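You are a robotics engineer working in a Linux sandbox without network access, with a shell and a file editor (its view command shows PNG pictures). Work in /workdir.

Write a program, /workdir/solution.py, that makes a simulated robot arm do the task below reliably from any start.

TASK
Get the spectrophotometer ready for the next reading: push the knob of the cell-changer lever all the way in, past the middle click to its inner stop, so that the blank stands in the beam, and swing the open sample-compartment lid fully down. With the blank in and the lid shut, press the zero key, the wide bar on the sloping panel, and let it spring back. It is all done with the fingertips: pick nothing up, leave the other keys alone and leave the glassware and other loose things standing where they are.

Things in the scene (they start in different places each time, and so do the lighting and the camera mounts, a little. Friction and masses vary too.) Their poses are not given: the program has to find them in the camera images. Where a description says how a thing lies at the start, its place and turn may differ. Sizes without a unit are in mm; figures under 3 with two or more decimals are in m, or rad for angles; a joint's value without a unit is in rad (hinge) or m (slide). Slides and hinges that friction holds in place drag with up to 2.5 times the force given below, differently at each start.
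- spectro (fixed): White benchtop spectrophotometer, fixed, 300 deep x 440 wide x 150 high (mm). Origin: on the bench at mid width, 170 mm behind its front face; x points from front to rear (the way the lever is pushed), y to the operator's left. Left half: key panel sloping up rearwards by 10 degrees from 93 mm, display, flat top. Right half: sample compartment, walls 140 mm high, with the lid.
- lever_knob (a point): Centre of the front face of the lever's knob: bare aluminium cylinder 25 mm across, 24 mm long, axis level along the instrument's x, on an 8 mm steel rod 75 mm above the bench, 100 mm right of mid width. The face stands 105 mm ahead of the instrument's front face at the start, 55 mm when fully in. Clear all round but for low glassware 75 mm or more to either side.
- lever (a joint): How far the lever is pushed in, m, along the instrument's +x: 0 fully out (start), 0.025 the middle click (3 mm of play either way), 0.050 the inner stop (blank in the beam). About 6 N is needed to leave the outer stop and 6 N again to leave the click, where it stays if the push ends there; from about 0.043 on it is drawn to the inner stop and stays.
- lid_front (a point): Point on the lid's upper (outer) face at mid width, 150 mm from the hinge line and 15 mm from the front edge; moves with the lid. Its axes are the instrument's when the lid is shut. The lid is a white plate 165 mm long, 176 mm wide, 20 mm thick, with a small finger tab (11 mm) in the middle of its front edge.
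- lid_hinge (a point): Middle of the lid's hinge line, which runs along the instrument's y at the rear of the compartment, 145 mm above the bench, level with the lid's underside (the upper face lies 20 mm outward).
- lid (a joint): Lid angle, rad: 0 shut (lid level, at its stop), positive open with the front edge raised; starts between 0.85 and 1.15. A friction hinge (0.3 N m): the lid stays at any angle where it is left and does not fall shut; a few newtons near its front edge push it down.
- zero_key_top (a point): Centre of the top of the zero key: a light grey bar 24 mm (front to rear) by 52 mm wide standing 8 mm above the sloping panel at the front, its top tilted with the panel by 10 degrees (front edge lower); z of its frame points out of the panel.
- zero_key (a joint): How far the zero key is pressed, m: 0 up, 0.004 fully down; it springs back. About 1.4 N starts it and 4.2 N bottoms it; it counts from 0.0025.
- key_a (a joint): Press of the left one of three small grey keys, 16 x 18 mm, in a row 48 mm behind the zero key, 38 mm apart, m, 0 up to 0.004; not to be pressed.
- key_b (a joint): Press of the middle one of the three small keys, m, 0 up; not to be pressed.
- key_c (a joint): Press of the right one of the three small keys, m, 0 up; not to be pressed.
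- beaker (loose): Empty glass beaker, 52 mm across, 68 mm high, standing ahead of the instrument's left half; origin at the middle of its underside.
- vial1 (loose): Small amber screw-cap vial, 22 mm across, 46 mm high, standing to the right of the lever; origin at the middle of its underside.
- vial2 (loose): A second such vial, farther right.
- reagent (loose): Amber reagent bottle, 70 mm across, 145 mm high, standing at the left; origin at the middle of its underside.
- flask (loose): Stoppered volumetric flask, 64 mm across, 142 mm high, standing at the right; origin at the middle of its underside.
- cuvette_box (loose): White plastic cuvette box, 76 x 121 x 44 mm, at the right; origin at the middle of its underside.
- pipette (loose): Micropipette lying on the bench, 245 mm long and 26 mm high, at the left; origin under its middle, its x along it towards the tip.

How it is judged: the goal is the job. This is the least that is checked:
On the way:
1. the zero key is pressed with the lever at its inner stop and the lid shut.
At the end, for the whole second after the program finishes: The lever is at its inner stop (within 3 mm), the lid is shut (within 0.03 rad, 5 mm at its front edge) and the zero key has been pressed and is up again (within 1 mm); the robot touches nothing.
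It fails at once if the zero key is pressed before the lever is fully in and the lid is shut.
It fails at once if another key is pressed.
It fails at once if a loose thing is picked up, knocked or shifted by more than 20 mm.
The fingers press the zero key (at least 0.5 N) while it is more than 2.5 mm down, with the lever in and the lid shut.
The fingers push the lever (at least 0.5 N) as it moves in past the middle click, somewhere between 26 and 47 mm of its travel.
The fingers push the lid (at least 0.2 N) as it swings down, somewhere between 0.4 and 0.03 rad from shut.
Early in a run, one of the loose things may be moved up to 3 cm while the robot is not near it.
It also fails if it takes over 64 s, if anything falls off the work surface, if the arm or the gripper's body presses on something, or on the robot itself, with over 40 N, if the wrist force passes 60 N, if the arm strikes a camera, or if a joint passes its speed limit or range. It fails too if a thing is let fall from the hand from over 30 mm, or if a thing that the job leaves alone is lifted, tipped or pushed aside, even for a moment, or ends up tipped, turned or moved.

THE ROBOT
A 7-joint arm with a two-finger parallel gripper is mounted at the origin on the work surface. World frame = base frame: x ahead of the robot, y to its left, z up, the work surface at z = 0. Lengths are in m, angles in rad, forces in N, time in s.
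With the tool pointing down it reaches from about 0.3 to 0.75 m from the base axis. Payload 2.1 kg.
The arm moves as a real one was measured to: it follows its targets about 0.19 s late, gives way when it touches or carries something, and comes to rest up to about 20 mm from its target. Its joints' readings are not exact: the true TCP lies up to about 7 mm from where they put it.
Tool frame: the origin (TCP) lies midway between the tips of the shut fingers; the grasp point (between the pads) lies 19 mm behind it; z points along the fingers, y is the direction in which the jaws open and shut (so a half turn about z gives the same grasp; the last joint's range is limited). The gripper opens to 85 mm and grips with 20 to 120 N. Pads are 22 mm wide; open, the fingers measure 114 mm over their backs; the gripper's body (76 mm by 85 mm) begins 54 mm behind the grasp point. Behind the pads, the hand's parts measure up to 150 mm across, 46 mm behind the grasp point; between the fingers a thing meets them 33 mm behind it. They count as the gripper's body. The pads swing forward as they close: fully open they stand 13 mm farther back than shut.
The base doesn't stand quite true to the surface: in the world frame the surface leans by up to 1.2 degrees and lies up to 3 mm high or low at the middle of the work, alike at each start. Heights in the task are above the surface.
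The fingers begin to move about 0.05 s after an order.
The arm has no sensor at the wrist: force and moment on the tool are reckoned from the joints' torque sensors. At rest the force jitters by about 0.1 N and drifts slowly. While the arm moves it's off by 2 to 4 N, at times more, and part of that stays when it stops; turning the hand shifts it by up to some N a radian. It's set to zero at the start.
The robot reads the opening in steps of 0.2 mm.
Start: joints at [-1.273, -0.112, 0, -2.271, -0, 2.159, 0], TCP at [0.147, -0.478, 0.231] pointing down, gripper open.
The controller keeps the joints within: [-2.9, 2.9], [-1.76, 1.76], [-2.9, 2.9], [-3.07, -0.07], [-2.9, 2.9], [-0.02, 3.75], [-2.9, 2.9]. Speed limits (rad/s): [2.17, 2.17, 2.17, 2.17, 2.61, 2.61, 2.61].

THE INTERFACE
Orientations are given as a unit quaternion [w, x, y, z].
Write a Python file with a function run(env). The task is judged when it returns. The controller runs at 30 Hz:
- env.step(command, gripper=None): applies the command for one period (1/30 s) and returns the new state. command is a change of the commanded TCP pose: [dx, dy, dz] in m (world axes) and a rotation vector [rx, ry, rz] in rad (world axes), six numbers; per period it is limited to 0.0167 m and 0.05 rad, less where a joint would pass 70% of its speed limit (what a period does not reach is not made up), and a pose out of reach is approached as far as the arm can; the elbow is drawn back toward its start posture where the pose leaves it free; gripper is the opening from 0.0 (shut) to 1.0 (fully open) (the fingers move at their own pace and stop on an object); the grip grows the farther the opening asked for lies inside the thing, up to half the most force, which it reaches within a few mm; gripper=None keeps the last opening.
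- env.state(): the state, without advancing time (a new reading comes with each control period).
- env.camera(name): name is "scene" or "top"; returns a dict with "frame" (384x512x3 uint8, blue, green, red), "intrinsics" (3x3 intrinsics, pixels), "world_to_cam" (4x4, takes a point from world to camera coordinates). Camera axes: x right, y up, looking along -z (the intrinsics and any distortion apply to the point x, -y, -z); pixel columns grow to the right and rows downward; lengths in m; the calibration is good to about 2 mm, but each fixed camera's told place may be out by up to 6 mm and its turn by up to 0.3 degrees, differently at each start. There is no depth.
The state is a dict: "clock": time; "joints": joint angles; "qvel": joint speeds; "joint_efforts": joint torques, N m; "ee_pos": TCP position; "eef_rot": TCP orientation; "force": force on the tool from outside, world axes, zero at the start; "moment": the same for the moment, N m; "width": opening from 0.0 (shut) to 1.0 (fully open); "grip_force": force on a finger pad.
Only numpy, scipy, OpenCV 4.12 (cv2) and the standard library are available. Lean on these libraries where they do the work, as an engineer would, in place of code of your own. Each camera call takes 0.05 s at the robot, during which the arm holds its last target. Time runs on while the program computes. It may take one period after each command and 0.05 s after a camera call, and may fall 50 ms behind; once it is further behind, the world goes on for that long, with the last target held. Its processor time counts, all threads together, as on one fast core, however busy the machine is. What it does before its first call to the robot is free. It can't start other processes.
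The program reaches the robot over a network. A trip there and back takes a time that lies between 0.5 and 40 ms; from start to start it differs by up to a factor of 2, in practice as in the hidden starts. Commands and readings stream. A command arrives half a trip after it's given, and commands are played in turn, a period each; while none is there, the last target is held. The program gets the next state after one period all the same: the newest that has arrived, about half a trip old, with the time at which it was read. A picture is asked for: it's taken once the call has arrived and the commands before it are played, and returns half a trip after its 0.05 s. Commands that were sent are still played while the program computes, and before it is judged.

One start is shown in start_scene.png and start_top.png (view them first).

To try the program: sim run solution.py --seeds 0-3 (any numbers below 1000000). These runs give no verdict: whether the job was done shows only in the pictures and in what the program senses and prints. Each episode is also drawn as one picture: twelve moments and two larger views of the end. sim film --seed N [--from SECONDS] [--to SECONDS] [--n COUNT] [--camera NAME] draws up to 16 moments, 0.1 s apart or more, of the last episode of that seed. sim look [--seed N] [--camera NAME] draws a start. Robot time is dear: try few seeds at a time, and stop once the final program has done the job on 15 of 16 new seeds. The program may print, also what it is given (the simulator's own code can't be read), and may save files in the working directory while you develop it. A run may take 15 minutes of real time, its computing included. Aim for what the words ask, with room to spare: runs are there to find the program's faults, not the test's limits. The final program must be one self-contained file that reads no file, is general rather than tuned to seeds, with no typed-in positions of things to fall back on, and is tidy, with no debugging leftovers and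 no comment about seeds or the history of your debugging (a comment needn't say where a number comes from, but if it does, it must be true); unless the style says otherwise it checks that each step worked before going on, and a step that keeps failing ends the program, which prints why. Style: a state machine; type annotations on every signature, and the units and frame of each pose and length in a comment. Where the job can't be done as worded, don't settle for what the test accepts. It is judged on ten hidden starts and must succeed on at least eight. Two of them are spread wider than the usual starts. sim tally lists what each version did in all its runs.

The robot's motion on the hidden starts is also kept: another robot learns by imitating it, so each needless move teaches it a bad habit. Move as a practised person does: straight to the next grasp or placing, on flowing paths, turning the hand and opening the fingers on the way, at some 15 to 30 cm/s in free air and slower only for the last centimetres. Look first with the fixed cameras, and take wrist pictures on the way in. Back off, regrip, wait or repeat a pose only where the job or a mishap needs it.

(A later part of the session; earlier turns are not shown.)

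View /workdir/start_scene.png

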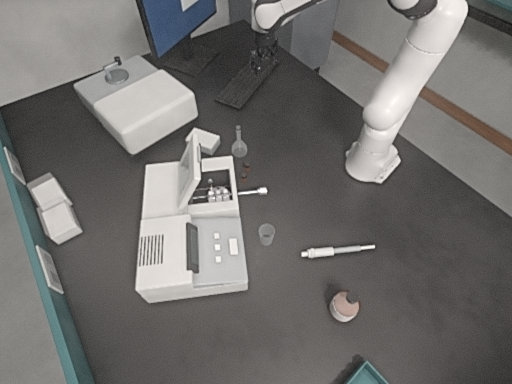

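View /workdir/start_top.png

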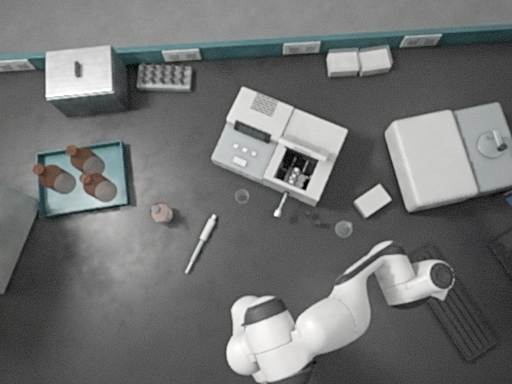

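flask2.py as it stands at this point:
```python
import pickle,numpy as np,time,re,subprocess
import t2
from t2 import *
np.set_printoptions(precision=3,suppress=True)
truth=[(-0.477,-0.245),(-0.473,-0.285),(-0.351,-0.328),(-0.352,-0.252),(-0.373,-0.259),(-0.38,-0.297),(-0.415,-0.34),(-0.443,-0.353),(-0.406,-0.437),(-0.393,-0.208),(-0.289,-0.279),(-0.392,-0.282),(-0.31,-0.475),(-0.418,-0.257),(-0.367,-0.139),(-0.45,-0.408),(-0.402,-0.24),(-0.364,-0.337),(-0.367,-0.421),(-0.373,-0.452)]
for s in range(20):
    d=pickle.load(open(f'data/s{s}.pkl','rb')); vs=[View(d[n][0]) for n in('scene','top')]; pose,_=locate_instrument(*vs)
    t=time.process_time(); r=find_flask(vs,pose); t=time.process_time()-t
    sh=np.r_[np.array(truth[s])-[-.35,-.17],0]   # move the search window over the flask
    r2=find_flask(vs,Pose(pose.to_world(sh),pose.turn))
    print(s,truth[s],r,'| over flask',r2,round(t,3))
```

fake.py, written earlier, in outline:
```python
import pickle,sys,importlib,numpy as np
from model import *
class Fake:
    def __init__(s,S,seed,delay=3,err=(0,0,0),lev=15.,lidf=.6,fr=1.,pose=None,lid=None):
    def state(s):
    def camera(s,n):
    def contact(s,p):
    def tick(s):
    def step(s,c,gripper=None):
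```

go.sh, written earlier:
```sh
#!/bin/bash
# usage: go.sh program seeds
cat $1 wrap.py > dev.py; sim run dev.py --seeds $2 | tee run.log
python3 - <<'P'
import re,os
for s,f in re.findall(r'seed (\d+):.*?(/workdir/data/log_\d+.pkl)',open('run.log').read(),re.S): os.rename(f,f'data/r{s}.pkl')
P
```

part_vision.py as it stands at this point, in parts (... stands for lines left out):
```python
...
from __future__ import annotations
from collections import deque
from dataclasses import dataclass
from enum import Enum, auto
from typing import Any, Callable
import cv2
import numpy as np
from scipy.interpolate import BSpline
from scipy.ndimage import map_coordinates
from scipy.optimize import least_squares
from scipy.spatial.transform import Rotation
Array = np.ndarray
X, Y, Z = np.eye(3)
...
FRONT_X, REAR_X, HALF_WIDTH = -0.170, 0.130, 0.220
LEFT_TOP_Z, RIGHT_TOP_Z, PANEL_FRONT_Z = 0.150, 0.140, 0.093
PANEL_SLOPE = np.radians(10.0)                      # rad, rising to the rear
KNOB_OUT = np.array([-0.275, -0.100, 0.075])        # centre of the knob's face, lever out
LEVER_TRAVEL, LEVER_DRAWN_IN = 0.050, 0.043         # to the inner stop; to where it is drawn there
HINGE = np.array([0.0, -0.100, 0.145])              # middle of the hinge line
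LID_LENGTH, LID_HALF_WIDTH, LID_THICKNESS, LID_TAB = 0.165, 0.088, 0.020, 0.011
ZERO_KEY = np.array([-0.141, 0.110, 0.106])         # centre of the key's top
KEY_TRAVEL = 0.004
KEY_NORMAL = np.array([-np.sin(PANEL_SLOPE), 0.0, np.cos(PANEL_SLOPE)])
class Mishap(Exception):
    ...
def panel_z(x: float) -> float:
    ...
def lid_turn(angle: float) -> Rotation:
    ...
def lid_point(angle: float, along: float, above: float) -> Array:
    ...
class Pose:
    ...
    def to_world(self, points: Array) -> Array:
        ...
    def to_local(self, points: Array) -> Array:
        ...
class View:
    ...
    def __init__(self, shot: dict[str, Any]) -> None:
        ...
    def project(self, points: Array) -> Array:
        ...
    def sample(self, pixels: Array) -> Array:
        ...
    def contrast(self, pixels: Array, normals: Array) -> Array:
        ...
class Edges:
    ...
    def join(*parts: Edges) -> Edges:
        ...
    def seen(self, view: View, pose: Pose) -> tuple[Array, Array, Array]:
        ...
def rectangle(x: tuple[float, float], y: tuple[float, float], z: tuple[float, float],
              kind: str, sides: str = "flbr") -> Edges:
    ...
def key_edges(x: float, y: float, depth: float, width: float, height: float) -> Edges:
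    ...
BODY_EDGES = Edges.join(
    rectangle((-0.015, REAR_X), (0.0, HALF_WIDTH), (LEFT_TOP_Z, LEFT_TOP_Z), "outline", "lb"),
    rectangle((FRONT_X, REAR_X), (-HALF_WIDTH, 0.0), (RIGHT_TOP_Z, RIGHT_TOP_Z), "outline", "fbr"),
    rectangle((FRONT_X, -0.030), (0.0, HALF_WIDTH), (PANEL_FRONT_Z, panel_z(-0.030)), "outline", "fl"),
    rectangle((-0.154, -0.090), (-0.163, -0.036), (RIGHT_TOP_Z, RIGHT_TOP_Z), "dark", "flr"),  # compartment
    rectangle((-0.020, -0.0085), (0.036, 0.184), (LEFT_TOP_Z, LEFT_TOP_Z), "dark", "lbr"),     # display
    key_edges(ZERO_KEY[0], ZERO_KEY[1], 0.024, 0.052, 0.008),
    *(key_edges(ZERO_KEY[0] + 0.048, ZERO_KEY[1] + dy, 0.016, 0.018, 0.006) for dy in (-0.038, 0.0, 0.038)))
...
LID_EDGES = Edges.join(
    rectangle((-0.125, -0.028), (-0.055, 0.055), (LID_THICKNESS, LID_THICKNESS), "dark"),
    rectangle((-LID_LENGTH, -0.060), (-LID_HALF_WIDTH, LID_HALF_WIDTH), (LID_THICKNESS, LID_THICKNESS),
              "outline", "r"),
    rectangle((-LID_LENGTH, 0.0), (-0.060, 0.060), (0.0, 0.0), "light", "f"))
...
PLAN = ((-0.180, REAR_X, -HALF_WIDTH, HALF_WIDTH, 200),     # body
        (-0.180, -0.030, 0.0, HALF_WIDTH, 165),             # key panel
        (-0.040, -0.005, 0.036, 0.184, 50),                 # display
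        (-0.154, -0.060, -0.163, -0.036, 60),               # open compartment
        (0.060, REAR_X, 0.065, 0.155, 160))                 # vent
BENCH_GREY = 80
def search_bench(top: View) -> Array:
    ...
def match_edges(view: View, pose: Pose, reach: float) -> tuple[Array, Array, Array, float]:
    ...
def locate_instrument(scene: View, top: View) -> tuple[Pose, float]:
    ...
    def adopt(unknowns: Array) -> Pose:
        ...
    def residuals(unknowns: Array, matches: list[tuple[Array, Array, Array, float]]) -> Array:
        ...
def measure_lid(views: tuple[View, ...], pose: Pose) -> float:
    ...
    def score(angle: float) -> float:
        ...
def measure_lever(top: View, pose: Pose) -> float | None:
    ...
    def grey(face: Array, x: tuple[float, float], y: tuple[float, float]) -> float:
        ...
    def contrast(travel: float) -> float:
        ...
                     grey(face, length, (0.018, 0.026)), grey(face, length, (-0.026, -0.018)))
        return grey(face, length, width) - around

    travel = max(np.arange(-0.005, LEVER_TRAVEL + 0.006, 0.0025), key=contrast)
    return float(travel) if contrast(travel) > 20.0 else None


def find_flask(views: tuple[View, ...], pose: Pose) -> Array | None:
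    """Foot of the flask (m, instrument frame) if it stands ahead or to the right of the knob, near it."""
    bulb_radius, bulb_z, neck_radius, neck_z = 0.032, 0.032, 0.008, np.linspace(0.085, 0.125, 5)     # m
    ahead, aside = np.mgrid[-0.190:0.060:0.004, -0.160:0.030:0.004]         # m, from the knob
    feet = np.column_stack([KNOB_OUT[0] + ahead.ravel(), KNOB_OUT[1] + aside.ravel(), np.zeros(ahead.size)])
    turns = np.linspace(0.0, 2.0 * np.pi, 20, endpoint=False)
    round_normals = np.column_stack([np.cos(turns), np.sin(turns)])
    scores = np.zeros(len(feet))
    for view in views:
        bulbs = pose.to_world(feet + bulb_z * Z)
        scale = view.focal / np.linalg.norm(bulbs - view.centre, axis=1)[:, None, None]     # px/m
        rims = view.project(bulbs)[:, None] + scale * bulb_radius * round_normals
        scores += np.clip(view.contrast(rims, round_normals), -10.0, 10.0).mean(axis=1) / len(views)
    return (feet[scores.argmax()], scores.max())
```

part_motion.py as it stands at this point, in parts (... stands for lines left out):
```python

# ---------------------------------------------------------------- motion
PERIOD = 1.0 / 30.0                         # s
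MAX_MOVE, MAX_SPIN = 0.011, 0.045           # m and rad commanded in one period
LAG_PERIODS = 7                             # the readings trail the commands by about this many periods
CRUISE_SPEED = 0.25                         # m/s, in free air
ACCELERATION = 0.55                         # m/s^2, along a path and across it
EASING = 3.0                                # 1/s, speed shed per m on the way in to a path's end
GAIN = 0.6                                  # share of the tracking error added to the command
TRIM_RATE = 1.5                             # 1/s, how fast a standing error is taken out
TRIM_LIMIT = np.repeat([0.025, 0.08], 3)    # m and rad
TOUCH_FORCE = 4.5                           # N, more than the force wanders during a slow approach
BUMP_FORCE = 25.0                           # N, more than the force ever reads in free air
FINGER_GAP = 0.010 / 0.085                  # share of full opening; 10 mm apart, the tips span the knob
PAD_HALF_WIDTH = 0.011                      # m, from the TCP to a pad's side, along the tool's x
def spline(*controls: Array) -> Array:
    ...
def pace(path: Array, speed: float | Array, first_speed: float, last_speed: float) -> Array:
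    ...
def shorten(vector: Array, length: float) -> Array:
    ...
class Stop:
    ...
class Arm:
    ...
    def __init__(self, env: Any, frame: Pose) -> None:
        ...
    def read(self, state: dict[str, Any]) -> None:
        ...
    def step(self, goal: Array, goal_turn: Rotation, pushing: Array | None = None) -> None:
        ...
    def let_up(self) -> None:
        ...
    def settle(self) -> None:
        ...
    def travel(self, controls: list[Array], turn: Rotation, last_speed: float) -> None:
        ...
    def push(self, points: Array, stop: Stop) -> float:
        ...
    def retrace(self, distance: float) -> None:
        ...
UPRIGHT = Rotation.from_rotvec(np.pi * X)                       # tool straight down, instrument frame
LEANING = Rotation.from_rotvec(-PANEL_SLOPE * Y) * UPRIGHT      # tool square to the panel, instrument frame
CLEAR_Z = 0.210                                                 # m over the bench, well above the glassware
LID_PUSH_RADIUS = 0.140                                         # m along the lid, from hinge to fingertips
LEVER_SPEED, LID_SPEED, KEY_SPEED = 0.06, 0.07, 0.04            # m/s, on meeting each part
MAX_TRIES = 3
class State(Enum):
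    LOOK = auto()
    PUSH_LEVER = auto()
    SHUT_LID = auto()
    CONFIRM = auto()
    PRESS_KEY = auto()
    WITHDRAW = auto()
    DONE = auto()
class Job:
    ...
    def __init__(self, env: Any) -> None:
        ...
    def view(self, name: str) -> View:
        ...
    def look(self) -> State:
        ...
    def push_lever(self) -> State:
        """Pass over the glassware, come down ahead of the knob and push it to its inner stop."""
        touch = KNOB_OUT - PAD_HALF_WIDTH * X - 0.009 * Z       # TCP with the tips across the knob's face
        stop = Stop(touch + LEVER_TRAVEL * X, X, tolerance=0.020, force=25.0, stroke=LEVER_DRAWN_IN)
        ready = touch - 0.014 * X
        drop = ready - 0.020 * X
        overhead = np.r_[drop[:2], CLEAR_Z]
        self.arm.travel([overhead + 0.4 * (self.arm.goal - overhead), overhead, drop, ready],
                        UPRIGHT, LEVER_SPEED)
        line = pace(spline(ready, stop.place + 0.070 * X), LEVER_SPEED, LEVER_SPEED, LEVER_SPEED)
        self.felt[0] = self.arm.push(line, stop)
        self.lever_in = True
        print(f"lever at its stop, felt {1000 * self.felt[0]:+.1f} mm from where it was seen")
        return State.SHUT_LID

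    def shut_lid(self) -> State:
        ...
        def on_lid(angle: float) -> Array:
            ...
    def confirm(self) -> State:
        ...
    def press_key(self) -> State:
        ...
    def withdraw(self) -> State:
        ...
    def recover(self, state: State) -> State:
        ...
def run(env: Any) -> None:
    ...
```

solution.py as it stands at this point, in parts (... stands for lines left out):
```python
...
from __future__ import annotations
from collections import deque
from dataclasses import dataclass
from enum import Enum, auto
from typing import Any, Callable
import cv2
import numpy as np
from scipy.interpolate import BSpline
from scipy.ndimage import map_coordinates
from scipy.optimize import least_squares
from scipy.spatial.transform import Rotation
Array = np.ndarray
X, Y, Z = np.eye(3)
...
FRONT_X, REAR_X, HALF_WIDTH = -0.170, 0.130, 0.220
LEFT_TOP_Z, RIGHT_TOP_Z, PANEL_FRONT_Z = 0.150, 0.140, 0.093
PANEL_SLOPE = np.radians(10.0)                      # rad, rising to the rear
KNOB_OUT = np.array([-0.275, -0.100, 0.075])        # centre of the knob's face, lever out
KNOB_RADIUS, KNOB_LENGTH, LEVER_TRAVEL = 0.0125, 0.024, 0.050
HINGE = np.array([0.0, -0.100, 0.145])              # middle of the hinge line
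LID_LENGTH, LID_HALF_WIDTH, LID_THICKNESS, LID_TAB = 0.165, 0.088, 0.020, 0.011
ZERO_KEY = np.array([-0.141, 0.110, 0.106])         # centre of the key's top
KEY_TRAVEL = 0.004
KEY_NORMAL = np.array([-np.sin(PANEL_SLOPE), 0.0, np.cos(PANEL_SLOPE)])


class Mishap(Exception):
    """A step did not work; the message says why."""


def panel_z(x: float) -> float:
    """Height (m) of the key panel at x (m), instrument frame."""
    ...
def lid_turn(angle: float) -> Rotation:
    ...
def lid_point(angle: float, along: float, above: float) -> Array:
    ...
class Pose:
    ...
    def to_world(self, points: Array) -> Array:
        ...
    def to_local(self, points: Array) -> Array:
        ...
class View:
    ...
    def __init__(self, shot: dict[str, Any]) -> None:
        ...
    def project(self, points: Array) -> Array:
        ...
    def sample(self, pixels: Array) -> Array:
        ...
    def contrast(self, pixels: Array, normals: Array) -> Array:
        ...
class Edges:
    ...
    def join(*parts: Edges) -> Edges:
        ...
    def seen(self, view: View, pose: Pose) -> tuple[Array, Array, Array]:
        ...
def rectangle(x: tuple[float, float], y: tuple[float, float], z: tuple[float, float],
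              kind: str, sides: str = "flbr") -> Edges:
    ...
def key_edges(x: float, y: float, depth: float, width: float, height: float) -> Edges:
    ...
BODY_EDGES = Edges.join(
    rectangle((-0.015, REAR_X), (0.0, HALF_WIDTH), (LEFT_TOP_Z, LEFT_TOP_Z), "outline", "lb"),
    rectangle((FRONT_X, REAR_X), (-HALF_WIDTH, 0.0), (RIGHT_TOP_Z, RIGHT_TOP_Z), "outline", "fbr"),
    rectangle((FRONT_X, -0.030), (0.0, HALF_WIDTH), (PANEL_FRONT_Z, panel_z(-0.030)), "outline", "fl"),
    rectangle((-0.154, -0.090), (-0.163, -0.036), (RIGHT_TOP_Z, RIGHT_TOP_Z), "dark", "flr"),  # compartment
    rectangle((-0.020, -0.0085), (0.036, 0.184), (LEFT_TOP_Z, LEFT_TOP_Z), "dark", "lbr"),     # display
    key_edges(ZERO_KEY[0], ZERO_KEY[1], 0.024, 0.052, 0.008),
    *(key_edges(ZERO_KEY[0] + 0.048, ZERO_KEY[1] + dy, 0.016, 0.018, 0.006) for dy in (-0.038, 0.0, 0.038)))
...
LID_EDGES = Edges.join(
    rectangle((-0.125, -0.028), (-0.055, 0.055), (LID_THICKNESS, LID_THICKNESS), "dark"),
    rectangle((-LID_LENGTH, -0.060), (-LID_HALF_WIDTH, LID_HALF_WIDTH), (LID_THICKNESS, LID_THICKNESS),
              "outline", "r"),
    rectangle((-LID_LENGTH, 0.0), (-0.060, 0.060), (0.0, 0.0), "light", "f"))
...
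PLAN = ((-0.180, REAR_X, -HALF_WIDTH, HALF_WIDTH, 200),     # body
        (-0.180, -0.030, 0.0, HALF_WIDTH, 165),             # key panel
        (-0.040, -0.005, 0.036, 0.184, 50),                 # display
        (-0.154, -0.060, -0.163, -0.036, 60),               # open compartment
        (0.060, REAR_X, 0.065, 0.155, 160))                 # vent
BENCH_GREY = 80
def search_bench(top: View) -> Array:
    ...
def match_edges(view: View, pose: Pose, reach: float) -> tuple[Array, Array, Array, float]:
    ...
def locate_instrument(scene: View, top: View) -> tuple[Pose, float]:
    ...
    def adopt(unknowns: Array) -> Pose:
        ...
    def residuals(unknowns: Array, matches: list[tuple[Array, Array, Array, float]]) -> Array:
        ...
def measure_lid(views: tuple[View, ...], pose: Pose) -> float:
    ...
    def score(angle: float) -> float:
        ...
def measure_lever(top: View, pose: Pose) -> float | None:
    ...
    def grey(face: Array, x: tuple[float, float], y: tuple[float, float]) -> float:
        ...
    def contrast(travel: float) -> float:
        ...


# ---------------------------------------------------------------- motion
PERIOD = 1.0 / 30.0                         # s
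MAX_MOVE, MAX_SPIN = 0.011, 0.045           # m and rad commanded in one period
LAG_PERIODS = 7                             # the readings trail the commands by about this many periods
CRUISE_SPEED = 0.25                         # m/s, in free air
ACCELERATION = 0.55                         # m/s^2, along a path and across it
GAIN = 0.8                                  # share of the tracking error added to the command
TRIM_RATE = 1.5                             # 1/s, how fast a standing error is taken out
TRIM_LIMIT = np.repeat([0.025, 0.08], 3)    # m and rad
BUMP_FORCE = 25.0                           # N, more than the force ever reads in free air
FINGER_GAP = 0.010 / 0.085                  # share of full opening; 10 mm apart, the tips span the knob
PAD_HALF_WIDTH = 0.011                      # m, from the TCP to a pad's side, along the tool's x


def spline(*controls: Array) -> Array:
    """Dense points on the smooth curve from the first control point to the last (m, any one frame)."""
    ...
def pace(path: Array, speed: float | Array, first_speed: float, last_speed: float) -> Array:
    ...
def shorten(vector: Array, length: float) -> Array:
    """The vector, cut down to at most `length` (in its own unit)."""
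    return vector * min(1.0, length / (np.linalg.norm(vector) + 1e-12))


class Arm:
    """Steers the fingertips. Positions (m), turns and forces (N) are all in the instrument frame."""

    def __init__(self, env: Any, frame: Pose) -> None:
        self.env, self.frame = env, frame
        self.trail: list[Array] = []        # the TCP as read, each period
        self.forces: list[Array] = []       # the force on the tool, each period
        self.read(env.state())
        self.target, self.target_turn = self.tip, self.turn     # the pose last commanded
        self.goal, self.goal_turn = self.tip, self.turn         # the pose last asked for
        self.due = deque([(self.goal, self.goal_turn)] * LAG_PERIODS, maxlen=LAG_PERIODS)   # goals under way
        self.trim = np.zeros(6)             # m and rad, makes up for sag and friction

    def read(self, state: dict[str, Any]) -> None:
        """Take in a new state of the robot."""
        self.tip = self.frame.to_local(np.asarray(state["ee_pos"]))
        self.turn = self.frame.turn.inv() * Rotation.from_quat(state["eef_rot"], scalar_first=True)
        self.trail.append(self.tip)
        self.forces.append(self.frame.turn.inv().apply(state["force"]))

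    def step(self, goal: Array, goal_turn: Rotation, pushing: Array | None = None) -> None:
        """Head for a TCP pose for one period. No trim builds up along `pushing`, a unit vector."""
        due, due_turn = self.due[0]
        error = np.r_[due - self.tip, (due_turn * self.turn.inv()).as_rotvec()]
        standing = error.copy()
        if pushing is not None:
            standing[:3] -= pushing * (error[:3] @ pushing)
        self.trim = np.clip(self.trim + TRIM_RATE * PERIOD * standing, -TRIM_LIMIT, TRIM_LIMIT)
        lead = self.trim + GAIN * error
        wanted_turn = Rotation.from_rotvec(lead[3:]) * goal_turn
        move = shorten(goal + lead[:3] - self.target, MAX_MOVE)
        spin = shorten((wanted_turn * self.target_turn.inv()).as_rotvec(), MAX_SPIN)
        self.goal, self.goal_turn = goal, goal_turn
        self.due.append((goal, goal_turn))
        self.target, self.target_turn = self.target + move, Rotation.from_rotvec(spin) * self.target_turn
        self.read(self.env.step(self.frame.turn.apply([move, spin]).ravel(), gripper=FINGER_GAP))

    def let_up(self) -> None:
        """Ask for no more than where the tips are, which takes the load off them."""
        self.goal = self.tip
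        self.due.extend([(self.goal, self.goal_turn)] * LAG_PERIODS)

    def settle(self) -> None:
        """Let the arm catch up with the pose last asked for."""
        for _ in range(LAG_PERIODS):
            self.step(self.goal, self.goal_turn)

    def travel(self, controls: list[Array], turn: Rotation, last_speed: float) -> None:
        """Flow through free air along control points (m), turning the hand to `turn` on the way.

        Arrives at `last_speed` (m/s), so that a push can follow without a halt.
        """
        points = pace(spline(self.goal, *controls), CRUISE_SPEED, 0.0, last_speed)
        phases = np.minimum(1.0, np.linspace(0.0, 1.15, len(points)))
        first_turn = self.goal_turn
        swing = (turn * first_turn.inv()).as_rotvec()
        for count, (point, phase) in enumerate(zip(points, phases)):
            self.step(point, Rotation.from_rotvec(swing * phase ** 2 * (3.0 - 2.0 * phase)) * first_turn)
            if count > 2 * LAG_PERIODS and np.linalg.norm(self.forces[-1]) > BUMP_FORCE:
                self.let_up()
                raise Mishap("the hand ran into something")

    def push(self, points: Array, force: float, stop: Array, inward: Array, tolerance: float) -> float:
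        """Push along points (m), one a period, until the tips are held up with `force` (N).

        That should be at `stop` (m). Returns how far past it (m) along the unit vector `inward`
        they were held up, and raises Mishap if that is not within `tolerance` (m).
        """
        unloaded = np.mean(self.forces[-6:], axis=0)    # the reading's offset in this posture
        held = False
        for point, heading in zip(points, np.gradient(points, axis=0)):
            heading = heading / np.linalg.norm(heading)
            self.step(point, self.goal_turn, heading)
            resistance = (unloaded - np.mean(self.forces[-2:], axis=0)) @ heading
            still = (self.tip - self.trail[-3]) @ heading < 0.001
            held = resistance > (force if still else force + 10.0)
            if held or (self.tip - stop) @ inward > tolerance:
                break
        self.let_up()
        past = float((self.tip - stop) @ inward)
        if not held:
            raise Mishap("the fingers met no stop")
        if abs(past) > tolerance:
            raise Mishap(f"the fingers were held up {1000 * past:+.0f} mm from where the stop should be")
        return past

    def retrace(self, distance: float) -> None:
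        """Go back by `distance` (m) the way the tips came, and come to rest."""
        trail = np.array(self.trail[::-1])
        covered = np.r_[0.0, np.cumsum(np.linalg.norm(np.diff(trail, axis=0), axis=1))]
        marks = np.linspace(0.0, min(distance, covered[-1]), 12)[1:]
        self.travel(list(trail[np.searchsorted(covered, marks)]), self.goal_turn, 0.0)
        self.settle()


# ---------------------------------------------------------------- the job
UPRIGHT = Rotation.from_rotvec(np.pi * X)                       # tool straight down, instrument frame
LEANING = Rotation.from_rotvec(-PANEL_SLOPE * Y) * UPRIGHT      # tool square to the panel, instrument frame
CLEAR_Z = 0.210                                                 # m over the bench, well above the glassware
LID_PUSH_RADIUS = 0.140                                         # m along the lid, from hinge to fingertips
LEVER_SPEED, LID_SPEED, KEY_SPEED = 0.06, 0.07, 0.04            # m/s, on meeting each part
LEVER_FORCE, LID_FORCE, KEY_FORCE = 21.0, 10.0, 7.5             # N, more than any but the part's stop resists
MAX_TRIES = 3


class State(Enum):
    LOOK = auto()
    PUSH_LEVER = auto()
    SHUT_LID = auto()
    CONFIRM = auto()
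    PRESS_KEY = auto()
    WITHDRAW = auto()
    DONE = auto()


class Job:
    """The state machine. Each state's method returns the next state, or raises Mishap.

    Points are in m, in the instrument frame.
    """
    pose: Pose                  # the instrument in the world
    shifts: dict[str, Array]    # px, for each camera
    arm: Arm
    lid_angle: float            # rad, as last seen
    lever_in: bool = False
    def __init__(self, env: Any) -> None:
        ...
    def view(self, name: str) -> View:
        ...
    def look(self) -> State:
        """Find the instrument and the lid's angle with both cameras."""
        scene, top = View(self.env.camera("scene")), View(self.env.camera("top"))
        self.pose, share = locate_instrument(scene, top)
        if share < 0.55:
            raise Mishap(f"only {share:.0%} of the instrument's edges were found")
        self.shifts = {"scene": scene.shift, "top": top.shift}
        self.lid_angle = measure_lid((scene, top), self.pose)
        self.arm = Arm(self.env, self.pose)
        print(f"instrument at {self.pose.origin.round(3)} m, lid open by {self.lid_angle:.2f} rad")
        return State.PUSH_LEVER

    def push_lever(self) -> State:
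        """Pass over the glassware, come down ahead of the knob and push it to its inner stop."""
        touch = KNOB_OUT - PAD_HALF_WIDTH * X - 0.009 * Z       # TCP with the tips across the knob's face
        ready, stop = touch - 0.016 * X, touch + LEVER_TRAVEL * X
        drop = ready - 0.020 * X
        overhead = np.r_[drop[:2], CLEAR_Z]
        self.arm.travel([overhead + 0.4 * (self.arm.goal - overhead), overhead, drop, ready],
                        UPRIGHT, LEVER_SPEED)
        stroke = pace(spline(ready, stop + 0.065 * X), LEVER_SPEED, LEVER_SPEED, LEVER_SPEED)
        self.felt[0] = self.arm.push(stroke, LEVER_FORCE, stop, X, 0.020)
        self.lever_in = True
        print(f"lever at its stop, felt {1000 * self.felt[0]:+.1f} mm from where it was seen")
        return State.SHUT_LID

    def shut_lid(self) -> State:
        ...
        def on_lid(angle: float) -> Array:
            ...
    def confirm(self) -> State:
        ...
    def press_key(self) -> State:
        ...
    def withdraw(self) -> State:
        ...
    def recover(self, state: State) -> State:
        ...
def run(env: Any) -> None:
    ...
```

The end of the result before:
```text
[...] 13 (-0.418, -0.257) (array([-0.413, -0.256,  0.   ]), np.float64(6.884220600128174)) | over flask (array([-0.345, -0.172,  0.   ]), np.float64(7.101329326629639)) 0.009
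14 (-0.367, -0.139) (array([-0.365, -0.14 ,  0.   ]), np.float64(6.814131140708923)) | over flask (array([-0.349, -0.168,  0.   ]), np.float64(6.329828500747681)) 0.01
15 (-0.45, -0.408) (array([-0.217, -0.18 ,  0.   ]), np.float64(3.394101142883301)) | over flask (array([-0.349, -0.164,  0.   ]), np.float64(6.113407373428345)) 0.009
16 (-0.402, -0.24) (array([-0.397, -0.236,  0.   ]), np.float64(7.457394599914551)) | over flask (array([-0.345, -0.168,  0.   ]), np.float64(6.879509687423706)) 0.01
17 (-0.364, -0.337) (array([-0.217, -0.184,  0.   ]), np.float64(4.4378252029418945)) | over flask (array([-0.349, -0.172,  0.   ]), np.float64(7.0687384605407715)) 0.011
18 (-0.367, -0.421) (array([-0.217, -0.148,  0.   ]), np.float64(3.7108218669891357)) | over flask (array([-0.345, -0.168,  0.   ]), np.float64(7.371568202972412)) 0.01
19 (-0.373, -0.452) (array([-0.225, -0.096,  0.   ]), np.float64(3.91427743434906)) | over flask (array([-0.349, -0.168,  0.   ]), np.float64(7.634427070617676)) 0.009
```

```bash
cd /workdir; export OMP_NUM_THREADS=1 OPENBLAS_NUM_THREADS=1
python3 - <<'E'
t=open('part_vision.py').read()
t=t[:t.index('def find_flask')]+'''def find_flask(views: tuple[View, ...], pose: Pose) -> Array | None:
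    """Centre of the flask's bulb (m, instrument frame) if it stands near the knob, ahead or to the right."""
    ahead, aside = np.mgrid[-0.190:0.010:0.004, -0.160:0.030:0.004]         # m, from the knob
    bulbs = np.column_stack([KNOB_OUT[0] + ahead.ravel(), KNOB_OUT[1] + aside.ravel(),
                             np.full(ahead.size, FLASK_RADIUS)])
    centres = pose.to_world(bulbs)
    turns = np.linspace(0.0, 2.0 * np.pi, 20, endpoint=False)
    normals = np.column_stack([np.cos(turns), np.sin(turns)])
    scores = np.zeros(len(bulbs))       # how plainly a pale disc shows there
    for view in views:
        radii = FLASK_RADIUS * view.focal / np.linalg.norm(centres - view.centre, axis=1)   # px
        rims = view.project(centres)[:, None] + radii[:, None, None] * normals
        scores += np.clip(view.contrast(rims, normals), -10.0, 10.0).mean(axis=1) / len(views)
    return bulbs[scores.argmax()] if scores.max() > 4.0 else None
'''
t=t.replace('''KEY_NORMAL = np.array([-np.sin(PANEL_SLOPE), 0.0, np.cos(PANEL_SLOPE)])
''','''KEY_NORMAL = np.array([-np.sin(PANEL_SLOPE), 0.0, np.cos(PANEL_SLOPE)])
FLASK_RADIUS = 0.032                                # the one tall loose thing that may stand near the knob
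''')
open('part_vision.py','w').write(t)
t=open('part_motion.py').read()
t=t.replace("GAIN = 0.6 ","GAIN = 0.5 ").replace("EASING = 3.0","EASING = 2.5").replace("ACCELERATION = 0.55","ACCELERATION = 0.5 ").replace("TRIM_RATE = 1.5","TRIM_RATE = 1.8")
t=t.replace('''            still = (self.tip - self.trail[-3]) @ heading < 0.001
            held = resistance > (needed if still else stop.force + 10.0)
''','''            still = (self.tip - self.trail[-3]) @ heading < 0.001
            held = resistance > (needed if still and past > -stop.tolerance else stop.force + EXTRA_FORCE)
''').replace("force=25.0","force=22.0").replace('''BUMP_FORCE =''','''EXTRA_FORCE = 10.0                          # N, added to a push that is held up short of its stop
BUMP_FORCE =''')
a=t.index('        touch = KNOB_OUT - PAD'); b=t.index('        line = pace(spline(ready, stop.place + 0.070')
t=t[:a]+'''        roll = 0.0      # rad about the lever; tips the hand to the left, away from a flask that is near
        if self.flask is not None:
            distance = np.linalg.norm((self.flask - KNOB_OUT + 0.040 * X)[:2])      # m, from the way down
            roll = np.interp(distance, [0.10, 0.14], [MAX_ROLL, 0.0])
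        turn = Rotation.from_rotvec(-roll * X) * UPRIGHT
        up = -turn.apply(Z)
        touch = KNOB_OUT - PAD_HALF_WIDTH * X - 0.008 * up      # TCP with the tips across the knob's face
        stop = Stop(touch + LEVER_TRAVEL * X, X, tolerance=0.020, force=22.0, stroke=LEVER_DRAWN_IN)
        ready, drop = touch - 0.012 * X, touch - 0.028 * X
        overhead = drop + up * (CLEAR_Z - drop[2]) / up[2]
        self.arm.travel([overhead + 0.4 * (self.arm.goal - overhead), overhead, drop, ready], turn, LEVER_SPEED)
'''+t[b:]
t=t.replace('''LID_PUSH_RADIUS =''','''MAX_ROLL = np.radians(20.0)                                     # rad, of the hand away from the flask
LID_PUSH_RADIUS =''')
t=t.replace('''    lever_in: bool''','''    flask: Array | None         # None unless it stands near the knob
    lever_in: bool''').replace('''        self.arm = Arm(self.env, self.pose)
''','''        self.flask = find_flask((scene, top), self.pose)
        self.arm = Arm(self.env, self.pose)
''').replace("Find the instrument and the lid's angle with","Find the instrument, the lid's angle and the flask with")
open('part_motion.py','w').write(t)
E
cat part_vision.py part_motion.py > solution.py; cp solution.py t2.py; python3 flask2.py | cut -c1-110
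cat > stress.py <<'E'
from fake import *
import t2 as S, io, contextlib
from multiprocessing import Pool
LI=S.locate_instrument
def flaskclear(e,f):
    P=[(0,z,r) for z,r in((.03,.032),(.05,.027),(.065,.017),(.08,.009),(.1,.009),(.12,.009),(.133,.009))]; cl=1
    for l in e.log:
        x=e.pose.to_local(l['ee_pos']); rot=e.pose.turn.inv()*R.from_quat(l['eef_rot'],scalar_first=True)
        for _,z,r in P:
            c=rot.inv().apply(np.r_[f,z]-x); c[2]*=-1
            for h0,h1,wx,wy in((0,.037,.011,.02),(.037,.055,.02,.04),(.055,.105,.02,.065),(.073,.2,.04,.043)):
                cl=min(cl,np.linalg.norm([max(abs(c[0])-wx,0),max(abs(c[1])-wy,0),max(h0-c[2],c[2]-h1,0)])-r)
    return cl
def go(a):
    (x,y,yaw),lid,kw,fl=a
    pose=S.Pose(np.array([x,y,0.]),R.from_rotvec([0,0,yaw])); S.locate_instrument=LI
    e=Fake(S,0,pose=pose,lid=lid,**kw); S.locate_instrument=lambda a,b:(pose,1.); S.find_flask=lambda v,p:None if fl is None or not fl[2] else np.r_[fl[:2],.03]
    o=io.StringIO()
    with contextlib.redirect_stdout(o): S.run(e)
    try: s=summary(e)
    except Exception as x: s='t=%.1f'%e.t
    Q=np.array([l['joints'] for l in e.log])
    return a,s+' q5=%.2f q6=%.2f'%(abs(Q[:,4]).max(),Q[:,5].max()),fl and round(flaskclear(e,fl[:2])*1e3),[l for l in o.getvalue().split('\n') if 'fail' in l or 'giving' in l]
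A=[(p,l,{},None) for p,l in(((.62,0,0),.85),((.77,0,0),1.15),((.76,-.15,-.5),1.15),((.74,.22,.5),1.15),((.65,.2,-.45),.85),((.65,-.1,.45),.85))]
A+=[((.7,0,0),1.,k,None) for k in(dict(err=(.014,.01,.008)),dict(err=(-.008,-.01,-.008)),dict(delay=4,fr=1.5),dict(delay=2,fr=.6,lev=6),dict(lev=24,lidf=1.2),dict(err=(0,.04,0)),dict(lev=80),dict(lidf=9))]
A+=[((.675,-.055,.28),1.,{},(x,y,k)) for x,y in((-.367,-.139),(-.32,-.17),(-.37,-.1),(-.34,-.2)) for k in(0,1)]+[((.64,-.08,.1),.85,{},(-.34,-.17,1))]
with Pool(4) as p:
    for r in p.map(go,A,1): print(*r,sep='\n    ')
E
python3 stress.py | grep -v "^    None\|^    \[\]"
```

```text
0 (-0.477, -0.245) [-0.465 -0.232  0.032] | over flask [-0.349 -0.168  0.032] 0.01
1 (-0.473, -0.285) None | over flask [-0.345 -0.168  0.032] 0.008
2 (-0.351, -0.328) None | over flask [-0.345 -0.172  0.032] 0.007
3 (-0.352, -0.252) [-0.353 -0.252  0.032] | over flask [-0.349 -0.168  0.032] 0.008
4 (-0.373, -0.259) [-0.369 -0.26   0.032] | over flask [-0.345 -0.172  0.032] 0.008
5 (-0.38, -0.297) None | over flask [-0.345 -0.168  0.032] 0.007
6 (-0.415, -0.34) None | over flask [-0.349 -0.168  0.032] 0.008
7 (-0.443, -0.353) None | over flask [-0.349 -0.168  0.032] 0.008
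8 (-0.406, -0.437) None | over flask [-0.349 -0.168  0.032] 0.008
9 (-0.393, -0.208) [-0.389 -0.208  0.032] | over flask [-0.345 -0.172  0.032] 0.008
10 (-0.289, -0.279) [-0.277 -0.26   0.032] | over flask [-0.345 -0.168  0.032] 0.008
11 (-0.392, -0.282) None | over flask [-0.349 -0.164  0.032] 0.008
12 (-0.31, -0.475) None | over flask [-0.345 -0.168  0.032] 0.008
13 (-0.418, -0.257) [-0.413 -0.256  0.032] | over flask [-0.345 -0.172  0.032] 0.008
14 (-0.367, -0.139) [-0.365 -0.14   0.032] | over flask [-0.349 -0.168  0.032] 0.008
15 (-0.45, -0.408) None | over flask [-0.349 -0.164  0.032] 0.008
16 (-0.402, -0.24) [-0.397 -0.236  0.032] | over flask [-0.345 -0.168  0.032] 0.008
17 (-0.364, -0.337) None | over flask [-0.349 -0.172  0.032] 0.008
18 (-0.367, -0.421) None | over flask [-0.345 -0.168  0.032] 0.008
19 (-0.373, -0.452) None | over flask [-0.349 -0.168  0.032] 0.008
((0.62, 0, 0), 0.85, {}, None)
    slow=0.060,0.015 t=11.9 lever=0.050 lid=0.000 r=0.134-0.146 key=(np.True_, array([-0.0009, -0.0013])) off=17/5.2 jerk=15.0 lost=3 lidclear=27 zside=0.184 q4=-2.98/-2.96..-2.05 q7=0.46 lim=0.97 vmax=0.29 F=20 q5=0.23 q6=2.77
((0.77, 0, 0), 1.15, {}, None)
    slow=0.054,0.009 t=12.9 lever=0.050 lid=0.000 r=0.135-0.145 key=(np.True_, array([ 0.0004, -0.0017])) off=13/5.3 jerk=14.9 lost=0 lidclear=25 zside=0.185 q4=-2.56/-2.58..-1.05 q7=0.45 lim=0.60 vmax=0.29 F=28 q5=0.40 q6=2.60
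((0.76, -0.15, -0.5), 1.15, {}, None)
    slow=0.048,0.018 t=12.9 lever=0.050 lid=0.000 r=0.136-0.146 key=(np.True_, array([ 0.0026, -0.0005])) off=14/5.5 jerk=12.1 lost=0 lidclear=25 zside=0.172 q4=-2.61/-2.62..-1.24 q7=0.80 lim=0.57 vmax=0.27 F=21 q5=0.39 q6=2.62
((0.74, 0.22, 0.5), 1.15, {}, None)
    slow=0.048,0.012 t=13.2 lever=0.050 lid=0.000 r=0.135-0.145 key=(np.True_, array([-0.0012, -0.0012])) off=13/5.3 jerk=16.2 lost=0 lidclear=26 zside=0.201 q4=-2.57/-2.58..-0.76 q7=0.59 lim=0.63 vmax=0.28 F=23 q5=0.39 q6=2.61
((0.65, 0.2, -0.45), 0.85, {}, None)
    slow=0.028,0.021 t=13.1 lever=0.050 lid=0.000 r=0.135-0.144 key=(np.True_, array([0.0045, 0.0019])) off=17/5.7 jerk=12.0 lost=0 lidclear=29 zside=0.150 q4=-2.96/-2.98..-1.73 q7=1.42 lim=0.62 vmax=0.30 F=22 q5=0.63 q6=2.66
((0.65, -0.1, 0.45), 0.85, {}, None)
    t=11.6 q5=0.32 q6=2.74
((0.7, 0, 0), 1.0, {'err': (0.014, 0.01, 0.008)}, None)
    slow=0.060,0.009 t=12.5 lever=0.050 lid=0.000 r=0.126-0.144 key=(np.True_, array([-0.    , -0.0117])) off=16/5.3 jerk=13.1 lost=0 lidclear=20 zside=0.186 q4=-2.74/-2.72..-1.56 q7=0.47 lim=0.55 vmax=0.29 F=20 q5=0.38 q6=2.67
((0.7, 0, 0), 1.0, {'err': (-0.008, -0.01, -0.008)}, None)
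    slow=0.047,0.007 t=12.5 lever=0.050 lid=0.000 r=0.138-0.147 key=(np.True_, array([-0.    ,  0.0083])) off=15/5.5 jerk=12.7 lost=0 lidclear=31 zside=0.186 q4=-2.74/-2.72..-1.66 q7=0.50 lim=0.55 vmax=0.29 F=27 q5=0.40 q6=2.69
((0.7, 0, 0), 1.0, {'delay': 4, 'fr': 1.5}, None)
    slow=0.053,-0.004 t=12.4 lever=0.050 lid=0.000 r=0.133-0.147 key=(np.True_, array([-0.0019, -0.0005])) off=17/7.4 jerk=14.1 lost=0 lidclear=30 zside=0.193 q4=-2.74/-2.72..-1.59 q7=0.48 lim=0.53 vmax=0.32 F=17 q5=0.38 q6=2.68
((0.7, 0, 0), 1.0, {'delay': 2, 'fr': 0.6, 'lev': 6}, None)
    slow=0.058,0.014 t=12.3 lever=0.050 lid=0.000 r=0.136-0.145 key=(np.True_, array([ 0.0012, -0.0022])) off=9/3.8 jerk=10.2 lost=0 lidclear=21 zside=0.181 q4=-2.74/-2.72..-1.66 q7=0.48 lim=0.55 vmax=0.26 F=18 q5=0.38 q6=2.66
((0.7, 0, 0), 1.0, {'lev': 24, 'lidf': 1.2}, None)
    slow=0.061,0.007 t=12.5 lever=0.050 lid=0.000 r=0.134-0.146 key=(np.True_, array([-0.0001, -0.0016])) off=30/7.3 jerk=17.4 lost=0 lidclear=26 zside=0.186 q4=-2.74/-2.72..-1.63 q7=0.49 lim=0.55 vmax=0.29 F=25 q5=0.39 q6=2.67
((0.7, 0, 0), 1.0, {'err': (0, 0.04, 0)}, None)
    t=16.6 q5=0.19 q6=2.67
    ['PUSH_LEVER failed: the fingers met no stop', 'PUSH_LEVER failed: the fingers met no stop', 'PUSH_LEVER failed: the fingers met no stop', 'giving up: PUSH_LEVER failed 3 times']
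((0.7, 0, 0), 1.0, {'lev': 80}, None)
    t=15.9 q5=0.21 q6=2.74
    ['PUSH_LEVER failed: the fingers were held up -48 mm from where the stop should be', 'PUSH_LEVER failed: the fingers were held up -48 mm from where the stop should be', 'PUSH_LEVER failed: the fingers were held up -48 mm from where the stop should be', 'giving up: PUSH_LEVER failed 3 times']
((0.7, 0, 0), 1.0, {'lidf': 9}, None)
    t=21.2 q5=0.26 q6=2.67
    ['SHUT_LID failed: the fingers were held up -109 mm from where the stop should be', 'SHUT_LID failed: the fingers were held up -108 mm from where the stop should be', 'SHUT_LID failed: the fingers were held up -109 mm from where the stop should be', 'giving up: SHUT_LID failed 3 times']
((0.675, -0.055, 0.28), 1.0, {}, (-0.367, -0.139, 0))
    slow=0.044,0.019 t=12.1 lever=0.050 lid=0.000 r=0.135-0.145 key=(np.True_, array([-0.0021, -0.001 ])) off=14/5.2 jerk=13.4 lost=0 lidclear=25 zside=0.208 q4=-2.53/-2.53..-1.52 q7=0.81 lim=0.64 vmax=0.28 F=24 q5=0.20 q6=2.76
    12
((0.675, -0.055, 0.28), 1.0, {}, (-0.367, -0.139, 1))
    slow=0.058,0.019 t=12.1 lever=0.050 lid=0.000 r=0.135-0.145 key=(np.True_, array([-0.0022, -0.001 ])) off=16/5.7 jerk=14.0 lost=0 lidclear=27 zside=0.215 q4=-2.76/-2.75..-1.52 q7=0.63 lim=0.63 vmax=0.28 F=19 q5=0.96 q6=2.81
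    26
((0.675, -0.055, 0.28), 1.0, {}, (-0.32, -0.17, 0))
    slow=0.044,0.019 t=12.1 lever=0.050 lid=0.000 r=0.135-0.145 key=(np.True_, array([-0.0021, -0.001 ])) off=14/5.2 jerk=13.4 lost=0 lidclear=25 zside=0.208 q4=-2.53/-2.53..-1.52 q7=0.81 lim=0.64 vmax=0.28 F=24 q5=0.20 q6=2.76
    -3
((0.675, -0.055, 0.28), 1.0, {}, (-0.32, -0.17, 1))
    slow=0.058,0.019 t=12.1 lever=0.050 lid=0.000 r=0.135-0.145 key=(np.True_, array([-0.0022, -0.001 ])) off=16/5.7 jerk=14.0 lost=0 lidclear=27 zside=0.215 q4=-2.76/-2.75..-1.52 q7=0.63 lim=0.63 vmax=0.28 F=19 q5=0.96 q6=2.81
    15
((0.675, -0.055, 0.28), 1.0, {}, (-0.37, -0.1, 0))
    slow=0.044,0.019 t=12.1 lever=0.050 lid=0.000 r=0.135-0.145 key=(np.True_, array([-0.0021, -0.001 ])) off=14/5.2 jerk=13.4 lost=0 lidclear=25 zside=0.208 q4=-2.53/-2.53..-1.52 q7=0.81 lim=0.64 vmax=0.28 F=24 q5=0.20 q6=2.76
    14
((0.675, -0.055, 0.28), 1.0, {}, (-0.37, -0.1, 1))
    slow=0.058,0.019 t=12.1 lever=0.050 lid=0.000 r=0.135-0.145 key=(np.True_, array([-0.0022, -0.001 ])) off=16/5.7 jerk=14.0 lost=0 lidclear=27 zside=0.215 q4=-2.76/-2.75..-1.52 q7=0.63 lim=0.63 vmax=0.28 F=19 q5=0.96 q6=2.81
    16
((0.675, -0.055, 0.28), 1.0, {}, (-0.34, -0.2, 0))
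    slow=0.044,0.019 t=12.1 lever=0.050 lid=0.000 r=0.135-0.145 key=(np.True_, array([-0.0021, -0.001 ])) off=14/5.2 jerk=13.4 lost=0 lidclear=25 zside=0.208 q4=-2.53/-2.53..-1.52 q7=0.81 lim=0.64 vmax=0.28 F=24 q5=0.20 q6=2.76
    28
((0.675, -0.055, 0.28), 1.0, {}, (-0.34, -0.2, 1))
    slow=0.061,0.019 t=12.2 lever=0.050 lid=0.000 r=0.135-0.145 key=(np.True_, array([-0.0024, -0.001 ])) off=16/5.6 jerk=12.9 lost=0 lidclear=27 zside=0.214 q4=-2.75/-2.74..-1.52 q7=0.64 lim=0.63 vmax=0.28 F=19 q5=0.87 q6=2.81
    47
((0.64, -0.08, 0.1), 0.85, {}, (-0.34, -0.17, 1))
    slow=0.041,0.016 t=11.7 lever=0.050 lid=0.000 r=0.133-0.145 key=(np.True_, array([-0.0018, -0.0004])) off=16/5.7 jerk=13.5 lost=1 lidclear=27 zside=0.209 q4=-2.92/-2.90..-1.85 q7=0.56 lim=0.80 vmax=0.29 F=19 q5=0.89 q6=2.84
    24
```

```bash
cd /workdir; export OMP_NUM_THREADS=1 OPENBLAS_NUM_THREADS=1
python3 - <<'E'
t=open('part_motion.py').read()
t=t.replace("self.arm.travel([overhead + 0.4 * (self.arm.goal - overhead), overhead, drop, ready], turn, LEVER_SPEED)","self.arm.travel([self.arm.round_base(overhead), overhead, drop, ready], turn, LEVER_SPEED)")
t=t.replace('''    def travel(self''','''    def round_base(self, end: Array) -> Array:
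        """A control point (m) on the way to `end` (m) that keeps the hand from cutting close to the base."""
        ends = self.frame.to_world(np.array([self.goal, end]))      # m, world
        between = 0.4 * ends[0] + 0.6 * ends[1]
        between[:2] *= max(1.0, np.linalg.norm(ends[:, :2], axis=1).min() / np.linalg.norm(between[:2]))
        return self.frame.to_local(between)

    def travel(self''')
open('part_motion.py','w').write(t)
E
cat part_vision.py part_motion.py > solution.py; cp solution.py t2.py; python3 stress.py | grep -v "^    None\|^    \[\]" | head -12
./go.sh solution.py 14; ./go.sh solution.py 12;  ./go.sh solution.py 19; python3 plot.py 14 12 19
```

View /workdir/pics/plot.png

```text
((0.62, 0, 0), 0.85, {}, None)
    slow=0.060,0.015 t=11.9 lever=0.050 lid=0.000 r=0.134-0.146 key=(np.True_, array([-0.0009, -0.0013])) off=17/5.2 jerk=15.0 lost=3 lidclear=27 zside=0.184 q4=-2.98/-2.96..-2.05 q7=0.46 lim=0.97 vmax=0.29 F=20 q5=0.23 q6=2.77
((0.77, 0, 0), 1.15, {}, None)
    slow=0.056,0.009 t=12.9 lever=0.050 lid=0.000 r=0.135-0.145 key=(np.True_, array([ 0.0004, -0.0016])) off=15/5.3 jerk=13.1 lost=0 lidclear=25 zside=0.177 q4=-2.52/-2.50..-1.05 q7=0.45 lim=0.60 vmax=0.29 F=28 q5=0.40 q6=2.61
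((0.76, -0.15, -0.5), 1.15, {}, None)
    slow=0.049,0.018 t=12.9 lever=0.050 lid=0.000 r=0.136-0.146 key=(np.True_, array([ 0.0026, -0.0005])) off=15/5.4 jerk=11.4 lost=0 lidclear=25 zside=0.173 q4=-2.59/-2.57..-1.24 q7=0.80 lim=0.57 vmax=0.27 F=24 q5=0.39 q6=2.63
((0.74, 0.22, 0.5), 1.15, {}, None)
    slow=0.051,0.012 t=13.3 lever=0.050 lid=0.000 r=0.135-0.145 key=(np.True_, array([-0.0013, -0.0012])) off=13/5.3 jerk=13.3 lost=0 lidclear=25 zside=0.182 q4=-2.43/-2.45..-0.77 q7=0.58 lim=0.63 vmax=0.28 F=21 q5=0.39 q6=2.61
((0.65, 0.2, -0.45), 0.85, {}, None)
    slow=0.015,0.021 t=13.1 lever=0.050 lid=0.000 r=0.135-0.144 key=(np.True_, array([0.0044, 0.0019])) off=16/5.6 jerk=12.1 lost=0 lidclear=29 zside=0.156 q4=-2.75/-2.76..-1.73 q7=1.42 lim=0.62 vmax=0.30 F=22 q5=0.58 q6=2.67
((0.65, -0.1, 0.45), 0.85, {}, None)
    t=11.6 q5=0.32 q6=2.74
seed 14: ran (13.37 s)
  peaks (forces smoothed over 0.04 s; joint_speed as a share of its limit): {'wrist_N': 15.58, 'joint_speed': 0.54}
  printed:
    instrument at [ 0.675 -0.055  0.003] m, lid open by 1.03 rad
    lever at its stop, felt +4.4 mm from where it was seen
    lid at its stop, felt +3.7 mm from where it was seen
    zero key at its stop, felt +2.3 mm from where it was expected
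    done: lever in, lid shut, zero key pressed and let go
    /workdir/data/log_64028430.pkl
seed 14 drawn, picture: /workdir/pics/film_30_14.png
1 run
seed 12: ran (14.07 s)
  peaks (forces smoothed over 0.04 s; joint_speed as a share of its limit): {'wrist_N': 19.25, 'joint_speed': 0.36}
  printed:
    instrument at [0.712 0.18  0.   ] m, lid open by 0.93 rad
    lever at its stop, felt +5.3 mm from where it was seen
    lid at its stop, felt +4.5 mm from where it was seen
    zero key at its stop, felt +4.0 mm from where it was expected
    done: lever in, lid shut, zero key pressed and let go
    /workdir/data/log_62640293.pkl
seed 12 drawn, picture: /workdir/pics/film_31_12.png
1 run
seed 19: ran (13.62 s)
  peaks (forces smoothed over 0.04 s; joint_speed as a share of its limit): {'wrist_N': 17.29, 'joint_speed': 0.36}
  printed:
    instrument at [ 0.732 -0.009  0.002] m, lid open by 0.91 rad
    lever at its stop, felt +9.8 mm from where it was seen
    lid at its stop, felt +3.8 mm from where it was seen
    zero key at its stop, felt +4.6 mm from where it was expected
    done: lever in, lid shut, zero key pressed and let go
    /workdir/data/log_59521284.pkl
seed 19 drawn, picture: /workdir/pics/film_32_19.png
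1 run
```

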